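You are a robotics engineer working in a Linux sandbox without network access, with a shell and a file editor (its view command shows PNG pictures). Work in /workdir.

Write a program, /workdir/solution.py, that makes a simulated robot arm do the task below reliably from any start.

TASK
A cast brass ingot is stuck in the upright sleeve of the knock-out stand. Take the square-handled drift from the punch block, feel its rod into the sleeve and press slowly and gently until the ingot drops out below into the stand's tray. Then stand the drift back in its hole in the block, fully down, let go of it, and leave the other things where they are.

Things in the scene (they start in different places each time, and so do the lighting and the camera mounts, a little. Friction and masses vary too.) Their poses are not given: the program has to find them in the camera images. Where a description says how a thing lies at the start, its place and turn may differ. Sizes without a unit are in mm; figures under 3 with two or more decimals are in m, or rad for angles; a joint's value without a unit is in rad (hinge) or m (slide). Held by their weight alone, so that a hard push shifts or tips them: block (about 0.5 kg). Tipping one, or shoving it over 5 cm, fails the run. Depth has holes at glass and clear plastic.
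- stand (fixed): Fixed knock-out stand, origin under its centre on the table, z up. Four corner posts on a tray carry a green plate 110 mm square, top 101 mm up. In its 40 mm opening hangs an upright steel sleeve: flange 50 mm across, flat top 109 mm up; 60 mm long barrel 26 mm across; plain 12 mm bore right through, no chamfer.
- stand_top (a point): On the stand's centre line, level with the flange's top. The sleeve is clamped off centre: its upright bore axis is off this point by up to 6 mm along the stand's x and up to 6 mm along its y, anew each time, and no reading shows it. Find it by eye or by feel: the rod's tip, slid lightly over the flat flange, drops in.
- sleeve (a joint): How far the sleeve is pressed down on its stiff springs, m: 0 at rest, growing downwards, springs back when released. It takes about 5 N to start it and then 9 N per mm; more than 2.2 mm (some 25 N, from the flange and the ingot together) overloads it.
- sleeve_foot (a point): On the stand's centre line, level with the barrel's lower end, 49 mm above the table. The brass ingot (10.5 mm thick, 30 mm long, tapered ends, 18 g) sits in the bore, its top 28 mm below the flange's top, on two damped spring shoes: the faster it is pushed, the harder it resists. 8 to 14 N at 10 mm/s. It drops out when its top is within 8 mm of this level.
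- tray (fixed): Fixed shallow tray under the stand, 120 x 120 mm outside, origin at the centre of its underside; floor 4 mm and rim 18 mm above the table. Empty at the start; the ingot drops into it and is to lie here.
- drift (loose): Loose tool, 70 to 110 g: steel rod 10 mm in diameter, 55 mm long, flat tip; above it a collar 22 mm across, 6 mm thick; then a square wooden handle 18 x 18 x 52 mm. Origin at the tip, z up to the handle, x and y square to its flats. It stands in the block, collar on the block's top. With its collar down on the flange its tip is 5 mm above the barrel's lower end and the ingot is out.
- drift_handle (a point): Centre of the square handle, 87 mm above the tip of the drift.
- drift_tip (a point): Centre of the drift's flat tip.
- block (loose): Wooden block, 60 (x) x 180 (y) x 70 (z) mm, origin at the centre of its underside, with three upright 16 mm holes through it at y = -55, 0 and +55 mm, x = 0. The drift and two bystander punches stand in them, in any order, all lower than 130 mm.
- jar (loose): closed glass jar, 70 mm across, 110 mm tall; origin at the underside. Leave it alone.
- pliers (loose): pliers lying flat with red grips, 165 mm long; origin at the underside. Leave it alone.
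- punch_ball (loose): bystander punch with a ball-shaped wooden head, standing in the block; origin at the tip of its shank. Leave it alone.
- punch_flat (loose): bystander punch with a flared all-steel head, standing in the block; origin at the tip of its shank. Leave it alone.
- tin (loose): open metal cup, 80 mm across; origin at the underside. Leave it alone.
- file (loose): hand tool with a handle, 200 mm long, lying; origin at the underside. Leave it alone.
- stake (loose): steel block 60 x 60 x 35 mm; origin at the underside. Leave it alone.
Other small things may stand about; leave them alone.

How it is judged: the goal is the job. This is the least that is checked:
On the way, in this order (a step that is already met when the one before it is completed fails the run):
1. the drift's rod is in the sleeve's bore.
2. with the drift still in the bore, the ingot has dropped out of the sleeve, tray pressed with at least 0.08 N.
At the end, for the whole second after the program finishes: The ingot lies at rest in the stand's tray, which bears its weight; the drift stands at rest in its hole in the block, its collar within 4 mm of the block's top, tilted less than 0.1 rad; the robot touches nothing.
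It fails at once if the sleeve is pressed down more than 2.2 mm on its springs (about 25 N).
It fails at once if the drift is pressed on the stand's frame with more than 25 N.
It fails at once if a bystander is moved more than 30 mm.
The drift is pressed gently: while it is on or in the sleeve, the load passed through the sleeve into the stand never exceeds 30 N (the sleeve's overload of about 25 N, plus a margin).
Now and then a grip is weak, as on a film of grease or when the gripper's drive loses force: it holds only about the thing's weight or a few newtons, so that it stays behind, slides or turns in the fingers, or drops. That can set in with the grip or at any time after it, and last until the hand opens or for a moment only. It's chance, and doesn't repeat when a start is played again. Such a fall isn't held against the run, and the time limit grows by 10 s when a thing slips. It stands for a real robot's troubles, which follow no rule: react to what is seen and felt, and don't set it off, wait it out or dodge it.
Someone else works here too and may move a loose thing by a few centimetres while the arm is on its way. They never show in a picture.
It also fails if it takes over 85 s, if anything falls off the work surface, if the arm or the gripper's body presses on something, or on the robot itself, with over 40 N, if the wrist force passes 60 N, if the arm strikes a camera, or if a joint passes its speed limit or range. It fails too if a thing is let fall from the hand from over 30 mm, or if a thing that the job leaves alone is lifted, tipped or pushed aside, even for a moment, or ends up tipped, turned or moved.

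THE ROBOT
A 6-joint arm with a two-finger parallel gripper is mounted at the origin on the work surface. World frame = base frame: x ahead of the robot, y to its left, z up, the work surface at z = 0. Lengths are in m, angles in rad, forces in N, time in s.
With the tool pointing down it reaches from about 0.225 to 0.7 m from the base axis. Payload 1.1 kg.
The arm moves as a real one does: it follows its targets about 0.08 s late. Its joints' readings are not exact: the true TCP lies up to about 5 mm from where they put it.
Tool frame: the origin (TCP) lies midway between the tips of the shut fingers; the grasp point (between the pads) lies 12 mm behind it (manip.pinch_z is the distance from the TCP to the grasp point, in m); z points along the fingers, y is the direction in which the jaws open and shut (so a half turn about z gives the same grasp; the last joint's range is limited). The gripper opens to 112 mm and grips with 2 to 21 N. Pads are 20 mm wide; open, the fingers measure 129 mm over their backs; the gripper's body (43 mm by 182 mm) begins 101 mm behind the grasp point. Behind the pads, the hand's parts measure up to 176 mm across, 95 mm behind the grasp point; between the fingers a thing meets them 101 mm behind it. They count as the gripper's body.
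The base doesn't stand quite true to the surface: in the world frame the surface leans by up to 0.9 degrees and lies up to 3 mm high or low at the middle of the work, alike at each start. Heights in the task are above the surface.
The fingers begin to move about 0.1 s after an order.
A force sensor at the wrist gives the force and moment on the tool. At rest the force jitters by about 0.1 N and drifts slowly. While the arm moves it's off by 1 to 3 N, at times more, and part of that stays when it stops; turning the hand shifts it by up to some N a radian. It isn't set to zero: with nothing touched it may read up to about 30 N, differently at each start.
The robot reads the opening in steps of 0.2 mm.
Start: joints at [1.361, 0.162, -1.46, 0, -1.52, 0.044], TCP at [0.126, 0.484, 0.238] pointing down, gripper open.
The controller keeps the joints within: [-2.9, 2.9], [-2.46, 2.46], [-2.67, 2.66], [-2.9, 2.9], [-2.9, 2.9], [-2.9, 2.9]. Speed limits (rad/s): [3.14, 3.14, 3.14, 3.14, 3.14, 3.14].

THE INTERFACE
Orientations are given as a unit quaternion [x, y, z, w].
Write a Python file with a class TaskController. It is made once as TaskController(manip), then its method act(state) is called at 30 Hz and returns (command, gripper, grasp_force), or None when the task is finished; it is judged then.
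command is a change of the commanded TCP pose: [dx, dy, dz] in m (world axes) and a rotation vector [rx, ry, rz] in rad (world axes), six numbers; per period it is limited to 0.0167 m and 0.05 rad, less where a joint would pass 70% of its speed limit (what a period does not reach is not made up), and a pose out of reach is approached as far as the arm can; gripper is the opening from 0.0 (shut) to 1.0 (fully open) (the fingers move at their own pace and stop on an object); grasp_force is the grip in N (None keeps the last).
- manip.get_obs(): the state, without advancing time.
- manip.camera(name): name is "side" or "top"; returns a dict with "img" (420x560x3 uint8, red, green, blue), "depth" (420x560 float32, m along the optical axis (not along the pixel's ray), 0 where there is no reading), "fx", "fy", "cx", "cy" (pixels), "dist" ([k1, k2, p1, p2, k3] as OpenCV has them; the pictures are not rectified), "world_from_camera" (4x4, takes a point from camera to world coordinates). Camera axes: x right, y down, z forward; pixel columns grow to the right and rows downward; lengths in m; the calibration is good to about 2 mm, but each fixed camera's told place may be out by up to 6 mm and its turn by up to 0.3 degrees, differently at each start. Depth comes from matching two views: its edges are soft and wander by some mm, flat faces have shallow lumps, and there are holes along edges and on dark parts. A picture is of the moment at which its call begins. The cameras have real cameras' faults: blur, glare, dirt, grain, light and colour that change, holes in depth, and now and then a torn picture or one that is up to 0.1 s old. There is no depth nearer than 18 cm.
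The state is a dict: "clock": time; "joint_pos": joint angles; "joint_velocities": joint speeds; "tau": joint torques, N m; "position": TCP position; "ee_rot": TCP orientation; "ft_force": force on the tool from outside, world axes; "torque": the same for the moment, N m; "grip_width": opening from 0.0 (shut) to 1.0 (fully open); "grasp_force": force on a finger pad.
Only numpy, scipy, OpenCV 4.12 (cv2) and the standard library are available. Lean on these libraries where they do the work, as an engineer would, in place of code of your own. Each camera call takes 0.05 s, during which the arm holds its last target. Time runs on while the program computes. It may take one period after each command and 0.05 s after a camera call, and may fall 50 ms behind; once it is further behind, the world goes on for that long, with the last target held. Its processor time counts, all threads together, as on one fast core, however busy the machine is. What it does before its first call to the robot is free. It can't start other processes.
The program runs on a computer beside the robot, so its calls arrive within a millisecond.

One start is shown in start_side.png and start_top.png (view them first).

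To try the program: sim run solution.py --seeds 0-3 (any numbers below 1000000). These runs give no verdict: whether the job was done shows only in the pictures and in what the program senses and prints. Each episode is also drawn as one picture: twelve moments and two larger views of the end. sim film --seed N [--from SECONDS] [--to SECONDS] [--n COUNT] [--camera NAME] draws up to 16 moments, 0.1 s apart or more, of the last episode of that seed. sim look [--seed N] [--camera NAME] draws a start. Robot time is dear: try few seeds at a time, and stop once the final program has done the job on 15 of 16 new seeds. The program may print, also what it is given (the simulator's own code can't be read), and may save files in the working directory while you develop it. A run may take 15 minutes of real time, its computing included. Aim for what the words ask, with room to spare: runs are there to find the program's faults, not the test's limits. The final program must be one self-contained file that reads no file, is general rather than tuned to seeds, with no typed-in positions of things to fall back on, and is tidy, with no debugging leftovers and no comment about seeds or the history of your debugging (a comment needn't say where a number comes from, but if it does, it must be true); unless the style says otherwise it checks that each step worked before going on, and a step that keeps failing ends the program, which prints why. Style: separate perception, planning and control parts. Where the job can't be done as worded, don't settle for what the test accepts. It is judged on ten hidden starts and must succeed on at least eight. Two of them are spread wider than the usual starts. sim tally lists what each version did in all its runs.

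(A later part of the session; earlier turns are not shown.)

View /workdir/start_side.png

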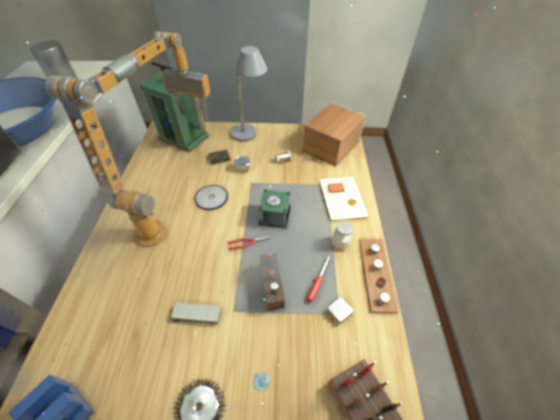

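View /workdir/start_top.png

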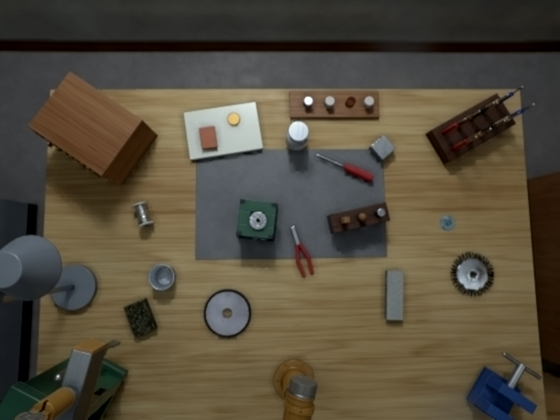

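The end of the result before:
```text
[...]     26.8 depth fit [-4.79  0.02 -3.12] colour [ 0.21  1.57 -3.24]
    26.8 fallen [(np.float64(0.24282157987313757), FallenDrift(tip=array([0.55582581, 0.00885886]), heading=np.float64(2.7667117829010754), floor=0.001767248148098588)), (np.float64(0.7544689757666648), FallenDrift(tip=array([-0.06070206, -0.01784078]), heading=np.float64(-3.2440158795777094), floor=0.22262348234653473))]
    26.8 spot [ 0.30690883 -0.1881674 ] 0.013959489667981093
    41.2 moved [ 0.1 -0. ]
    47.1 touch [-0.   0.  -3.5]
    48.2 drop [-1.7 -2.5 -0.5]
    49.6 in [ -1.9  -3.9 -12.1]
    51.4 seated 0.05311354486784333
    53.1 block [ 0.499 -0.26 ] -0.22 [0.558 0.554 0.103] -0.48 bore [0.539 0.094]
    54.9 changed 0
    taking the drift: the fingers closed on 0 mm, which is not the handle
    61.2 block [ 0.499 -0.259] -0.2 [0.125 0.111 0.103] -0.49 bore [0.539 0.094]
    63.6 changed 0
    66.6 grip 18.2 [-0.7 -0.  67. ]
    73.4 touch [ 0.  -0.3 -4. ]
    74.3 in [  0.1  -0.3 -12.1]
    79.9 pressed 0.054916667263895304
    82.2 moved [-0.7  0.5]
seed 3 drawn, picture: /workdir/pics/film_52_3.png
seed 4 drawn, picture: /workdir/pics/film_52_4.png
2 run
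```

```bash
cd /workdir; sim film --seed 3 --from 33 --to 64 --n 16 --camera side; python3 - <<'E'
import pickle,numpy as np
log,_=pickle.load(open('data/run_47_-12.pkl','rb'))
p=None
for l in log:
    if l['clock']>33 and (l['tag']!=p['tag']): print('%.1f'%l['clock'],l['tag'],l['joint_pos'].round(2),((l['cmd']-l['position'])*1e3).round(0),round(l['grip_width']*112,1))
    p=l
q=np.array([l['joint_pos'] for l in log]); print(q.min(0),q.max(0))
E
```

```text
picture: /workdir/pics/part_1_3.png
33.6 run.open_t [ 0.38  0.25 -1.38 -0.   -1.49 -1.26] [-6. 24. -1.] 11.0
34.1 stand_.move [ 0.43  0.26 -1.37 -0.   -1.5  -1.22] [ 0.  0. -1.] 34.9
37.6 touch_.move [ 0.44  0.44 -1.3  -0.   -1.39 -0.57] [ 2. -0.  1.] 45.9
38.5 touch_.tare [ 0.44  0.54 -1.44 -0.   -1.16 -0.57] [-0.  0. -1.] 45.9
38.8 touch_.descen [ 0.44  0.54 -1.44 -0.   -1.15 -0.57] [-0.  1. -1.] 45.9
40.1 stand_.move [ 0.44  0.57 -1.47 -0.   -1.09 -0.57] [0. 1. 0.] 45.9
40.3 stand_.close_ [ 0.44  0.57 -1.47 -0.   -1.09 -0.58] [1. 1. 3.] 45.9
41.2 stand_.move [ 0.44  0.57 -1.47 -0.   -1.1  -0.57] [1. 1. 0.] 18.5
43.5 touch_.move [ 0.27 -0.36 -2.13  0.   -1.36 -1.5 ] [-0.  2. -2.] 18.5
44.4 touch_.tare [ 0.28 -0.22 -2.32  0.   -1.03 -1.5 ] [ 0. -0. -1.] 18.5
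44.7 touch_.descen [ 0.28 -0.22 -2.32  0.   -1.03 -1.5 ] [-0.  0. -1.] 18.5
45.8 stand_.open_t [ 0.28 -0.16 -2.35  0.   -0.94 -1.49] [1. 1. 0.] 18.0
46.1 stand_.move [ 0.28 -0.16 -2.35 -0.   -0.93 -1.49] [1. 1. 1.] 34.7
47.1 recove.stand_ [ 0.84  0.15 -2.29 -0.59 -1.22 -0.58] [ 1. -1.  1.] 36.0
47.3 stand_.close_ [ 0.84  0.16 -2.29 -0.6  -1.23 -0.57] [ 0.  0. -0.] 36.0
48.0 stand_.move [ 0.84  0.16 -2.28 -0.6  -1.24 -0.57] [ 0.  1. -0.] 17.8
50.8 carry_.move [ 0.13  0.41 -1.28  0.69 -1.71 -1.92] [0. 5. 1.] 17.8
51.5 feel_i.tare [ 0.14  0.44 -1.35  0.69 -1.64 -1.98] [ 1.  0. -0.] 17.8
51.9 feel_i.descen [ 0.14  0.44 -1.35  0.69 -1.63 -1.98] [ 1.  1. -1.] 17.8
52.7 stand_.feel_i [ 0.14  0.46 -1.38  0.69 -1.59 -2.01] [ 0.  1. -3.] 17.8
55.6 search.lean [ 0.14  0.47 -1.4   0.69 -1.56 -2.04] [ 0.  1. -0.] 17.8
59.5 push_h.descen [ 0.15  0.48 -1.42  0.69 -1.53 -2.05] [ 1.  1. -2.] 17.8
60.8 push_h.lean [ 0.15  0.52 -1.45  0.7  -1.48 -2.1 ] [ 0.  2. -3.] 17.8
61.5 stand_.open_t [ 0.15  0.53 -1.46  0.7  -1.47 -2.11] [-0.  1.  0.] 17.8
61.8 stand_.move [ 0.15  0.53 -1.46  0.7  -1.47 -2.11] [ 1. -2.  2.] 34.5
64.7 run [-0.25 -0.1  -1.76  0.01 -1.47 -2.31] [ 1.  2. -1.] 36.0
[-0.25303652 -0.35836308 -2.35290982 -0.59963806 -1.71448812 -2.31241884] [ 1.35845218  0.57422734 -1.27722499  0.6970869  -0.93327142  0.4536474 ]
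```

View /workdir/pics/part_1_3.png

```bash
cd /workdir; sed -n '/^# -* Job/,$p' solution.py
```

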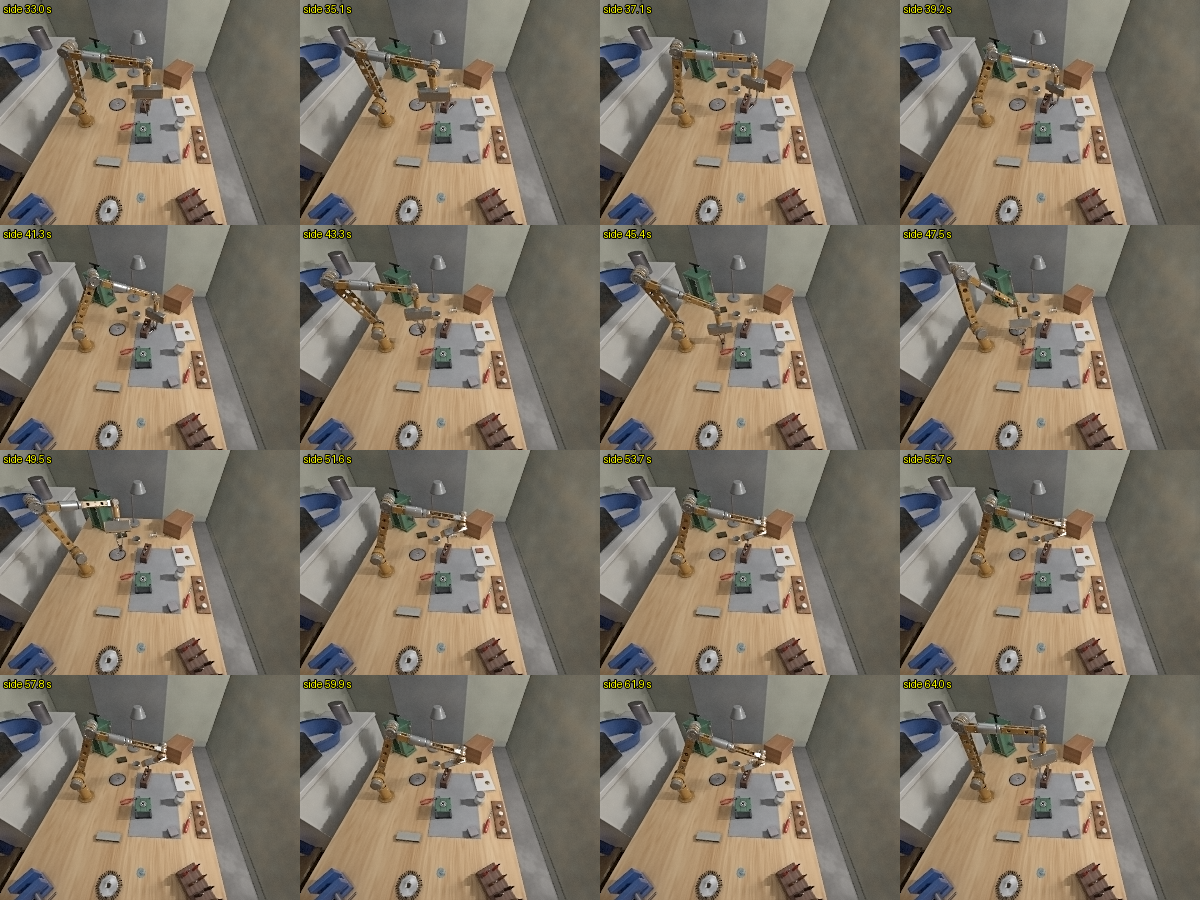

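```text
# ----------------------------------------------------------------------- Job

FINGER_GAP = 0.006                       # from the collar up to the finger tips
TIP_REACH = COLLAR_TOP + FINGER_GAP      # from the TCP down to the drift's tip
TRAVEL_HEIGHT = 0.155 + TIP_REACH
FEEL_HEIGHT = HANDLE_TOP - 0.011         # finger tips on the handle, above the other punches' heads
FEEL_OPENING = 0.054
NEAR_OPENING = 0.036
ENTERED = FINGER_GAP + 0.006             # deeper than a slip in the fingers can account for
SLIDE_FORCE = 3.0
PRESS_FORCE = 19.0
CLEAR_HEIGHT = 0.150                     # finger tips over everything that stands in the work area
LYING_GRIP = 0.090                       # from the tip to where a lying drift is gripped
SLANT = 0.72                             # pitch of the hand that takes a lying drift to stand it up
TRIES = 4


def note(*a):
    print("%.1f" % NOW[0], *a)


NOW = [0.0]


class Job:
    """The steps of the task, each with its check and its remedy."""

    def __init__(self, arm, eyes):
        self.arm, self.eyes = arm, eyes
        self.block = None
        self.sleeve_seat = None
        self.camera_tied = False
        self.ingot_out = False

    def run(self):
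        self.survey()
        for _ in range(TRIES):
            try:
                if not self.ingot_out:
                    yield from self.fetch_drift()
                    yield from self.knock_out()
                if self.arm.holding:
                    yield from self.put_back()
            except DriftLost:
                print("the drift has dropped out of the fingers")
            yield from self.arm.open_to(NEAR_OPENING)
            yield from self.stand_aside()
            view = yield from self.see_block()
            if head_heights(view, self.block)[self.slot + 1] < HANDLE_TOP - 0.012:
                try:
                    yield from self.recover(view)
                except DriftLost:
                    print("the drift has dropped out of the fingers again")
            elif self.ingot_out:
                print("done: the ingot is out and the drift is back in its hole")
                return
        raise StepFailed("the drift keeps dropping")

    # Looking

    def survey(self):
        for _ in range(TRIES):
            view = self.eyes.look("top", 4)
            self.bore = find_bore(view)
            if self.bore is not None:
                self.first_view, self.layout = view, Layout(view.table, self.bore * [1, 0])
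                return
        raise StepFailed("the stand is not to be seen")

    def see_block(self):
        """Find the block from above, moving the hand out of the way if need be."""
        for attempt in range(TRIES):
            self.side_view = self.eyes.look("side")
            view = self.eyes.look("top", 4)
            block = find_block(view)
            if block:
                if self.block:
                    block.yaw = self.block.yaw + wrap(block.yaw - self.block.yaw, np.pi)
                self.block = block
                return view
            if attempt == 0 and self.block:
                yield from self.stand_aside()
        raise StepFailed("the block is not to be seen")

    def check_block(self):
        if block_has_moved(self.side_view, self.eyes.look("side"), self.block):
            raise StepFailed("the block has been moved")

    def rise(self):
        if self.layout.height(self.arm.target) < TRAVEL_HEIGHT - 0.01:
            yield from self.arm.move(self.layout.at_height(self.arm.target, TRAVEL_HEIGHT))

    def stand_aside(self):
        yield from self.rise()
        goal = self.layout.point(viewpoint(self.block.centre, self.bore), TRAVEL_HEIGHT)
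        if np.linalg.norm(goal - self.arm.target) > 0.03:
            yield from self.arm.move(goal, speed=0.4, swing=True)

    # Taking the drift

    def fetch_drift(self):
        for _ in range(TRIES):
            shift = self.layout.shift.copy()
            try:
                yield from self.reach_for_handle()
                if not self.camera_tied:
                    yield from self.feel_handle()
                seat = self.layout.at_height(self.layout.point(self.handle, HANDLE_TOP), BLOCK_TOP)
                yield from self.grip(seat)
                self.camera_tied = True
                break
            except StepFailed as problem:
                print("taking the drift:", problem)
                self.layout.shift = shift
                yield from self.arm.open_to(max(NEAR_OPENING, self.arm.width))
                yield from self.stand_aside()
        else:
            raise StepFailed("the drift could not be taken from the block")
        yield from self.lift_out(seat)

    def reach_for_handle(self):
        arm, layout = self.arm, self.layout
        view = yield from self.see_block()
        heights = head_heights(view, self.block)
        self.slot = int(np.argmax(heights)) - 1
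        handle = find_handle(view, self.block.hole(self.slot))
        if handle is None:
            raise StepFailed("no drift is seen in the block")
        (self.handle, handle_yaw), self.hole_when_taken = handle, self.block.hole(self.slot)
        note("block", self.block.centre.round(3), round(self.block.yaw, 2), heights.round(3), round(handle_yaw, 2), "bore", self.bore.round(3))
        self.yaw = grip_yaw(handle_yaw, self.block, arm.yaw, [self.handle, self.bore])
        arm.opening = FEEL_OPENING
        yield from arm.move(layout.point(self.handle, HANDLE_TOP + 0.045), layout.pointing_down(self.yaw),
                            speed=0.42, swing=True)
        yield from arm.move(layout.point(self.handle, HANDLE_TOP + 0.012))
        self.check_block()

    def feel_middle(self):
        """The handle's middle along the jaws, from two light touches a little apart."""
        arm, axis, touches = self.arm, self.arm.jaw_axis, []
        for step in (0.0, 0.003):
            if step:
                yield from arm.wait(0.1)
                yield from arm.move(arm.target + step * axis)
                yield from arm.wait(0.1)
            width, place = yield from arm.close_to_touch()
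            touches.append((place @ axis, max(width - HANDLE_WIDTH, 0.0) / 2))
        return axis, middle_from_touches(*touches)

    def feel_handle(self):
        """Feel where the handle and the block's top are, which ties the camera to the arm."""
        arm, layout = self.arm, self.layout

        def correct(axis, middle):
            layout.shift += axis * (middle - layout.point(self.handle, HANDLE_TOP) @ axis)

        def on_axis(height):
            return layout.at_height(layout.point(self.handle, HANDLE_TOP), height)

        yield from arm.tare()
        if (yield from arm.descend(-layout.up, 0.034, 0.04, 3.5)):
            raise StepFailed("a finger landed on something")
        correct(*(yield from self.feel_middle()))

        arm.opening = NEAR_OPENING + 0.004
        yield from arm.move(on_axis(BLOCK_TOP + 0.014), speed=0.06, limit=6.0)
        if not (yield from arm.descend(-layout.up, 0.032, 0.016, 2.5)):
            raise StepFailed("the block's top was not felt")
        layout.shift[2] += layout.height(arm.position) - BLOCK_TOP

        yield from arm.move(on_axis(FEEL_HEIGHT))
        arm.opening = FEEL_OPENING
        quarter = np.copysign(np.pi / 2, bearing(self.handle) - self.yaw)
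        yield from arm.move(on_axis(FEEL_HEIGHT), layout.pointing_down(self.yaw + quarter))
        correct(*(yield from self.feel_middle()))
        note("shift", (layout.shift * 1e3).round(1))

        arm.opening = NEAR_OPENING + 0.004
        yield from arm.move(on_axis(FEEL_HEIGHT))
        yield from arm.move(on_axis(FEEL_HEIGHT - 0.015), layout.pointing_down(self.yaw))
        self.check_block()

    def grip(self, seat):
        """Grip the handle of the drift whose collar rests at the seat, and test the hold by leaning on it."""
        arm, up = self.arm, self.layout.up
        for _ in range(TRIES):
            yield from arm.open_to(NEAR_OPENING)
            yield from arm.move(seat + up * (TIP_REACH - ROD_LENGTH), speed=0.08, limit=8.0)
            yield from arm.tare()
            yield from arm.close_on_handle()
            start, target = arm.position, arm.target.copy()
            for _ in range(40):
                yield from arm.lean(-up, 12.0, 0.008)
                slid = start[2] - arm.position[2] > 0.002
                if arm.force[2] > 5.0 or slid:
                    break
            arm.target = target
            if not slid and not arm.grip_is_weak:
                self.tip_in_hand = arm.rot.inv().apply(seat - up * ROD_LENGTH - arm.position) * [1, 0, 1]
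                note("grip %.1f" % (arm.width * 1e3), (self.tip_in_hand * 1e3).round(1))
                return
            print("the grip is weak; gripping again")
        raise StepFailed("the handle keeps sliding in the fingers")

    def lift_out(self, seat):
        """Draw the drift out of a hole; if the grip gives way while the rod is still in it, grip again."""
        arm, up = self.arm, self.layout.up
        for _ in range(TRIES):
            try:
                while self.depth(seat) > 0.012 and not arm.grip_is_weak:
                    yield from arm.creep(up * np.clip(2.0 * (0.065 - self.depth(seat)), 0.02, 0.05), give=True)
                    if arm.force[2] < -15.0:
                        raise StepFailed("the drift is stuck in its hole")
                if not arm.grip_is_weak:
                    yield from self.rise()
                    return
                print("the grip has gone weak; setting the drift down to grip again")
                yield from arm.wait(0.2)
                yield from self.push_home(seat)
            except DriftLost:
                if self.depth(seat) < -0.040:
                    raise
                print("the drift stayed behind; taking it again")
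            yield from self.grip(seat)
        raise StepFailed("the drift keeps staying behind")

    # Putting the rod into a hole

    @property
    def tip(self):
        return self.arm.position + self.arm.rot.apply(self.tip_in_hand)

    def hand_for_tip(self, tip):
        return tip - self.arm.target_rot.apply(self.tip_in_hand)

    def depth(self, mouth):
        return (mouth - self.tip) @ self.layout.up

    def carry_to(self, mouth):
        """Bring the tip to 40 mm above a hole's mouth."""
        arm, layout = self.arm, self.layout
        above = self.hand_for_tip(layout.at_height(mouth, TRAVEL_HEIGHT - TIP_REACH))
        yield from arm.move(above, speed=0.35, swing=True)
        if self.layout.height(mouth) < PLATE_TOP:
            yield from arm.move(self.hand_for_tip(mouth + layout.up * 0.040))

    def feel_into(self, mouth, reach, pitch, leeway=0.004):
        """Get the rod into a hole from above it, the mouth's level being known to within the leeway.

        Returns the mouth at the level at which it was felt.
        """
        arm, up = self.arm, self.layout.up
        yield from arm.tare()
        arm.target[:2] += (mouth - up * self.depth(mouth) - self.tip)[:2]
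        yield from arm.descend(-up, -leeway - 0.002 - self.depth(mouth), 0.035, 3.5)
        for _ in range(TRIES):
            while arm.force[2] < 1.3 and self.depth(mouth) < leeway:
                yield from arm.creep(-up * 0.007)
            note("touch", ((self.tip - mouth) * 1e3).round(1))
            if abs(self.depth(mouth)) < leeway:
                mouth = mouth - up * self.depth(mouth)
                arm.target[2] = arm.position[2] - 0.0004
            if (yield from self.search(mouth, spiral(reach, pitch, 0.012))):
                note("in", ((self.tip - mouth) * 1e3).round(1))
                return mouth
            print("the drift has slipped in the fingers; standing it on its tip to grip again")
            if not (yield from self.regrip_beside(mouth)):
                return mouth
        raise StepFailed("the drift keeps slipping in the fingers")

    def search(self, mouth, offsets):
        """Slide the tip lightly along the offsets until it sinks in (True) or the grip fails (False)."""
        arm, up = self.arm, self.layout.up
        while True:
            while not arm.stalled(SLIDE_FORCE / 2, periods=4):
                if self.depth(mouth) > ENTERED:
                    return True
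                yield from arm.lean(-up, SLIDE_FORCE + 0.5, 0.003 if self.depth(mouth) < 0.0004 else 0.010, give=True)
            level, servo = self.depth(mouth), SidewaysServo(arm, self.tip)
            if abs(level) > 0.0035:
                return False
            for offset in offsets:
                servo.steer(mouth[:2] + offset, self.tip)
                yield from arm.lean(-up, SLIDE_FORCE, 0.0025)
                if self.depth(mouth) > level + 0.0004:
                    break
                if arm.grip_is_weak:
                    return False
                level += 0.05 * (self.depth(mouth) - level)
            else:
                raise StepFailed("the hole was not found")
            note("drop", ((self.tip - mouth) * 1e3).round(1))
            arm.target[:2] = arm.position[:2]

    def regrip_beside(self, mouth):
        """Slide the tip onto the flat beside the hole, where the drift stands by itself, and grip anew.

        Returns False if the rod cannot be slid because it is in the hole after all.
        """
        arm, up = self.arm, self.layout.up
        axis = arm.jaw_axis * np.copysign(1.0, (self.tip - mouth) @ arm.jaw_axis)
        while (self.tip - mouth) @ axis < 0.013:
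            arm.target = arm.target + axis * 0.018 * PERIOD
            yield from arm.lean(-up, SLIDE_FORCE, 0.003)
            if arm.side_force > 6.0:
                arm.target[:2] = arm.position[:2]
                return False
        arm.unload()
        yield from arm.wait(0.2)
        yield from arm.open_to(HANDLE_WIDTH + 0.009)
        yield from arm.move(arm.target + up * self.depth(mouth), speed=0.08)
        yield from arm.close_on_handle()
        yield from arm.move(arm.target + up * 0.005)
        yield from arm.move(self.hand_for_tip(mouth + up * 0.004))
        yield from arm.tare()
        return True

    def push_home(self, mouth):
        """Lower the rod in its hole until the collar sits on the mouth."""
        arm, up = self.arm, self.layout.up
        yield from arm.descend(-up, ROD_LENGTH - 0.004 - self.depth(mouth), 0.03, 4.0, give=True)
        while not arm.stalled(4.0 if self.depth(mouth) > ROD_LENGTH - 0.003 else 7.0, periods=5):
            yield from arm.lean(-up, 9.0, 0.010, give=True)
            if self.depth(mouth) > ROD_LENGTH + ENTERED:
                raise StepFailed("the collar meets nothing")
        arm.unload()
        note("seated", self.depth(mouth))

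    # The two deliveries

    def knock_out(self):
        arm, layout = self.arm, self.layout
        mouth = layout.point(self.bore, FLANGE_TOP)
        yield from self.carry_to(mouth)
        mouth = yield from self.feel_into(mouth, 0.0075, 0.0011)
        yield from self.press(mouth)
        self.ingot_out = True
        yield from arm.wait(0.5)
        seat = self.sleeve_seat = self.tip + layout.up * self.depth(mouth)
        if arm.grip_is_weak or self.depth(mouth) > ROD_LENGTH + 0.003:
            print("the drift has slipped in the fingers; gripping again")
            yield from self.grip(seat)
        yield from self.lift_out(seat)

    def press(self, mouth):
        """Press the ingot through; with the collar down on the flange it is out."""
        arm, up = self.arm, self.layout.up
        yield from arm.descend(-up, INGOT_DEPTH - 0.005 - self.depth(mouth), 0.02, 4.0, give=True)
        while not arm.stalled(6.0 if self.depth(mouth) > ROD_LENGTH - 0.002 else PRESS_FORCE - 2.5):
            yield from arm.lean(-up, PRESS_FORCE, 0.008, give=True)
            if self.depth(mouth) > ROD_LENGTH + ENTERED:
                raise StepFailed("the collar does not meet the flange")
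        arm.unload()
        note("pressed", self.depth(mouth))
        if self.depth(mouth) < ROD_LENGTH - 0.004:
            raise StepFailed("the ingot does not give way to a gentle push")

    def home_mouth(self, view):
        """The mouth of the drift's hole: where the drift stood, unless the block has been moved since."""
        moved = self.block.hole(self.slot) - self.hole_when_taken
        note("moved", (moved * 1e3).round(1))
        if np.linalg.norm(moved) < 0.003:
            return self.layout.at_height(self.layout.point(self.handle, HANDLE_TOP), BLOCK_TOP)
        return self.layout.point(find_hole(view, self.handle + moved), BLOCK_TOP)

    def put_back(self):
        for _ in range(TRIES):
            view = yield from self.see_block()
            mouth = self.home_mouth(view)
            try:
                yield from self.carry_to(mouth)
                self.check_block()
                mouth = yield from self.feel_into(mouth, 0.009, 0.003)
                yield from self.push_home(mouth)
            except StepFailed as problem:
                print("putting the drift back:", problem)
                yield from self.stand_aside()
            else:
                return
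        raise StepFailed("the drift could not be put back")

    # After a drop

    def recover(self, view):
        """Find the dropped drift and get it back into the hand or into its hole."""
        arm, layout = self.arm, self.layout
        for place in (viewpoint(self.bore, self.block.centre), viewpoint(self.block.centre, -self.bore), None):
            fallen = find_fallen_drift(self.first_view, view)
            if fallen:
                yield from self.stand_up(fallen, view)
                return
            if self.ingot_out and abs(top_height(view, self.bore) - FLANGE_TOP - HANDLE_TOP + BLOCK_TOP) < 0.012:
                yield from arm.move(layout.at_height(self.sleeve_seat, TRAVEL_HEIGHT), layout.pointing_down(self.yaw), swing=True)
                yield from self.grip(self.sleeve_seat)
                yield from self.lift_out(self.sleeve_seat)
                return
            if place is not None:
                yield from arm.move(layout.point(place, TRAVEL_HEIGHT), layout.pointing_down(bearing(place)), speed=0.4, swing=True)
                view = self.eyes.look("top", 4)
        raise StepFailed("the dropped drift is not to be seen")

    def touch_down(self, xy, floor):
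        """Bring the finger tips down until they, or what they hold, meet the floor."""
        arm, layout = self.arm, self.layout
        yield from arm.move(layout.point(xy, floor + 0.032))
        yield from arm.tare()
        if not (yield from arm.descend(-layout.up, 0.045, 0.03, 2.5)):
            raise StepFailed("the table was not felt")

    def stand_up(self, fallen, view):
        """Pick up the lying drift, lay it down in the clear, take it again aslant and stand it in its hole."""
        arm, layout, up = self.arm, self.layout, self.layout.up
        handle = fallen.along(LYING_GRIP)
        spot = clear_spot([self.first_view, view], handle)
        side = np.sign(bearing(self.bore) - bearing(self.block.centre))
        pick_yaw, lay_yaw, tipward = lying_yaws(fallen.heading, handle, spot, side)

        arm.opening = NEAR_OPENING + 0.010
        if abs(pick_yaw - arm.yaw) > 2.5:
            yield from arm.move(arm.target, layout.pointing_down((pick_yaw + arm.yaw) / 2))
        yield from arm.move(layout.point(handle, CLEAR_HEIGHT), layout.pointing_down(pick_yaw), speed=0.4, swing=True)
        yield from self.touch_down(handle, fallen.floor)
        if layout.height(arm.position) > fallen.floor + 0.009:
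            yield from self.rise()
            raise StepFailed("the fingers cannot get down beside the dropped drift")
        yield from arm.move(arm.target + up * 0.003)
        yield from arm.close_on_handle()
        yield from arm.move(layout.at_height(arm.target, CLEAR_HEIGHT), speed=0.25)
        yield from arm.move(layout.point(spot, CLEAR_HEIGHT), layout.pointing_down(lay_yaw), speed=0.4, swing=True)
        yield from self.touch_down(spot, 0.0)

        toward_tip = arm.rot.apply([tipward, 0, 0])
        middle = arm.position + up * 0.011
        tip = middle + LYING_GRIP * (toward_tip * np.cos(LYING_PITCH) - up * np.sin(LYING_PITCH))
        yield from arm.open_to(NEAR_OPENING)
        yield from arm.move(arm.target + up * 0.008)
        yield from arm.move(middle + toward_tip * 0.006, layout.pointing_down(lay_yaw, tipward * SLANT), limit=8.0)
        yield from arm.wait(0.2)
        yield from arm.close_on_handle()
        self.tip_in_hand = arm.rot.inv().apply(tip - arm.position) * [1, 0, 1]
        yield from arm.move(layout.at_height(arm.target, TRAVEL_HEIGHT), speed=0.25)

        mouth = self.home_mouth(view)
        upright = layout.pointing_down(lay_yaw + bearing(mouth) - bearing(spot), tipward * (SLANT + LYING_PITCH - np.pi / 2))
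        above = layout.at_height(mouth, TRAVEL_HEIGHT - TIP_REACH)
        yield from arm.move(above - upright.apply(self.tip_in_hand), upright, speed=0.35, swing=True)
        yield from self.carry_to(mouth)
        mouth = yield from self.feel_into(mouth, 0.012, 0.003, 0.009)
        yield from self.push_home(mouth)
        yield from arm.open_to(NEAR_OPENING)
        yield from arm.move(arm.target + up * 0.05)
        level = layout.pointing_down(lay_yaw + bearing(mouth) - bearing(spot))
        yield from arm.move(layout.at_height(arm.target, TRAVEL_HEIGHT), level)


class TaskController:
    def __init__(self, manip):
        self.arm = Arm(manip.get_obs())
        self.job = Job(self.arm, Eyes(manip))
        self.steps = self.job.run()

    def act(self, state):
        NOW[0] = state["clock"]
        self.arm.sense(state)
        try:
            next(self.steps)
        except StopIteration:
            return None
        except (StepFailed, DriftLost) as problem:
            print("giving up:", repr(problem))
            return None
        return self.arm.command()
```

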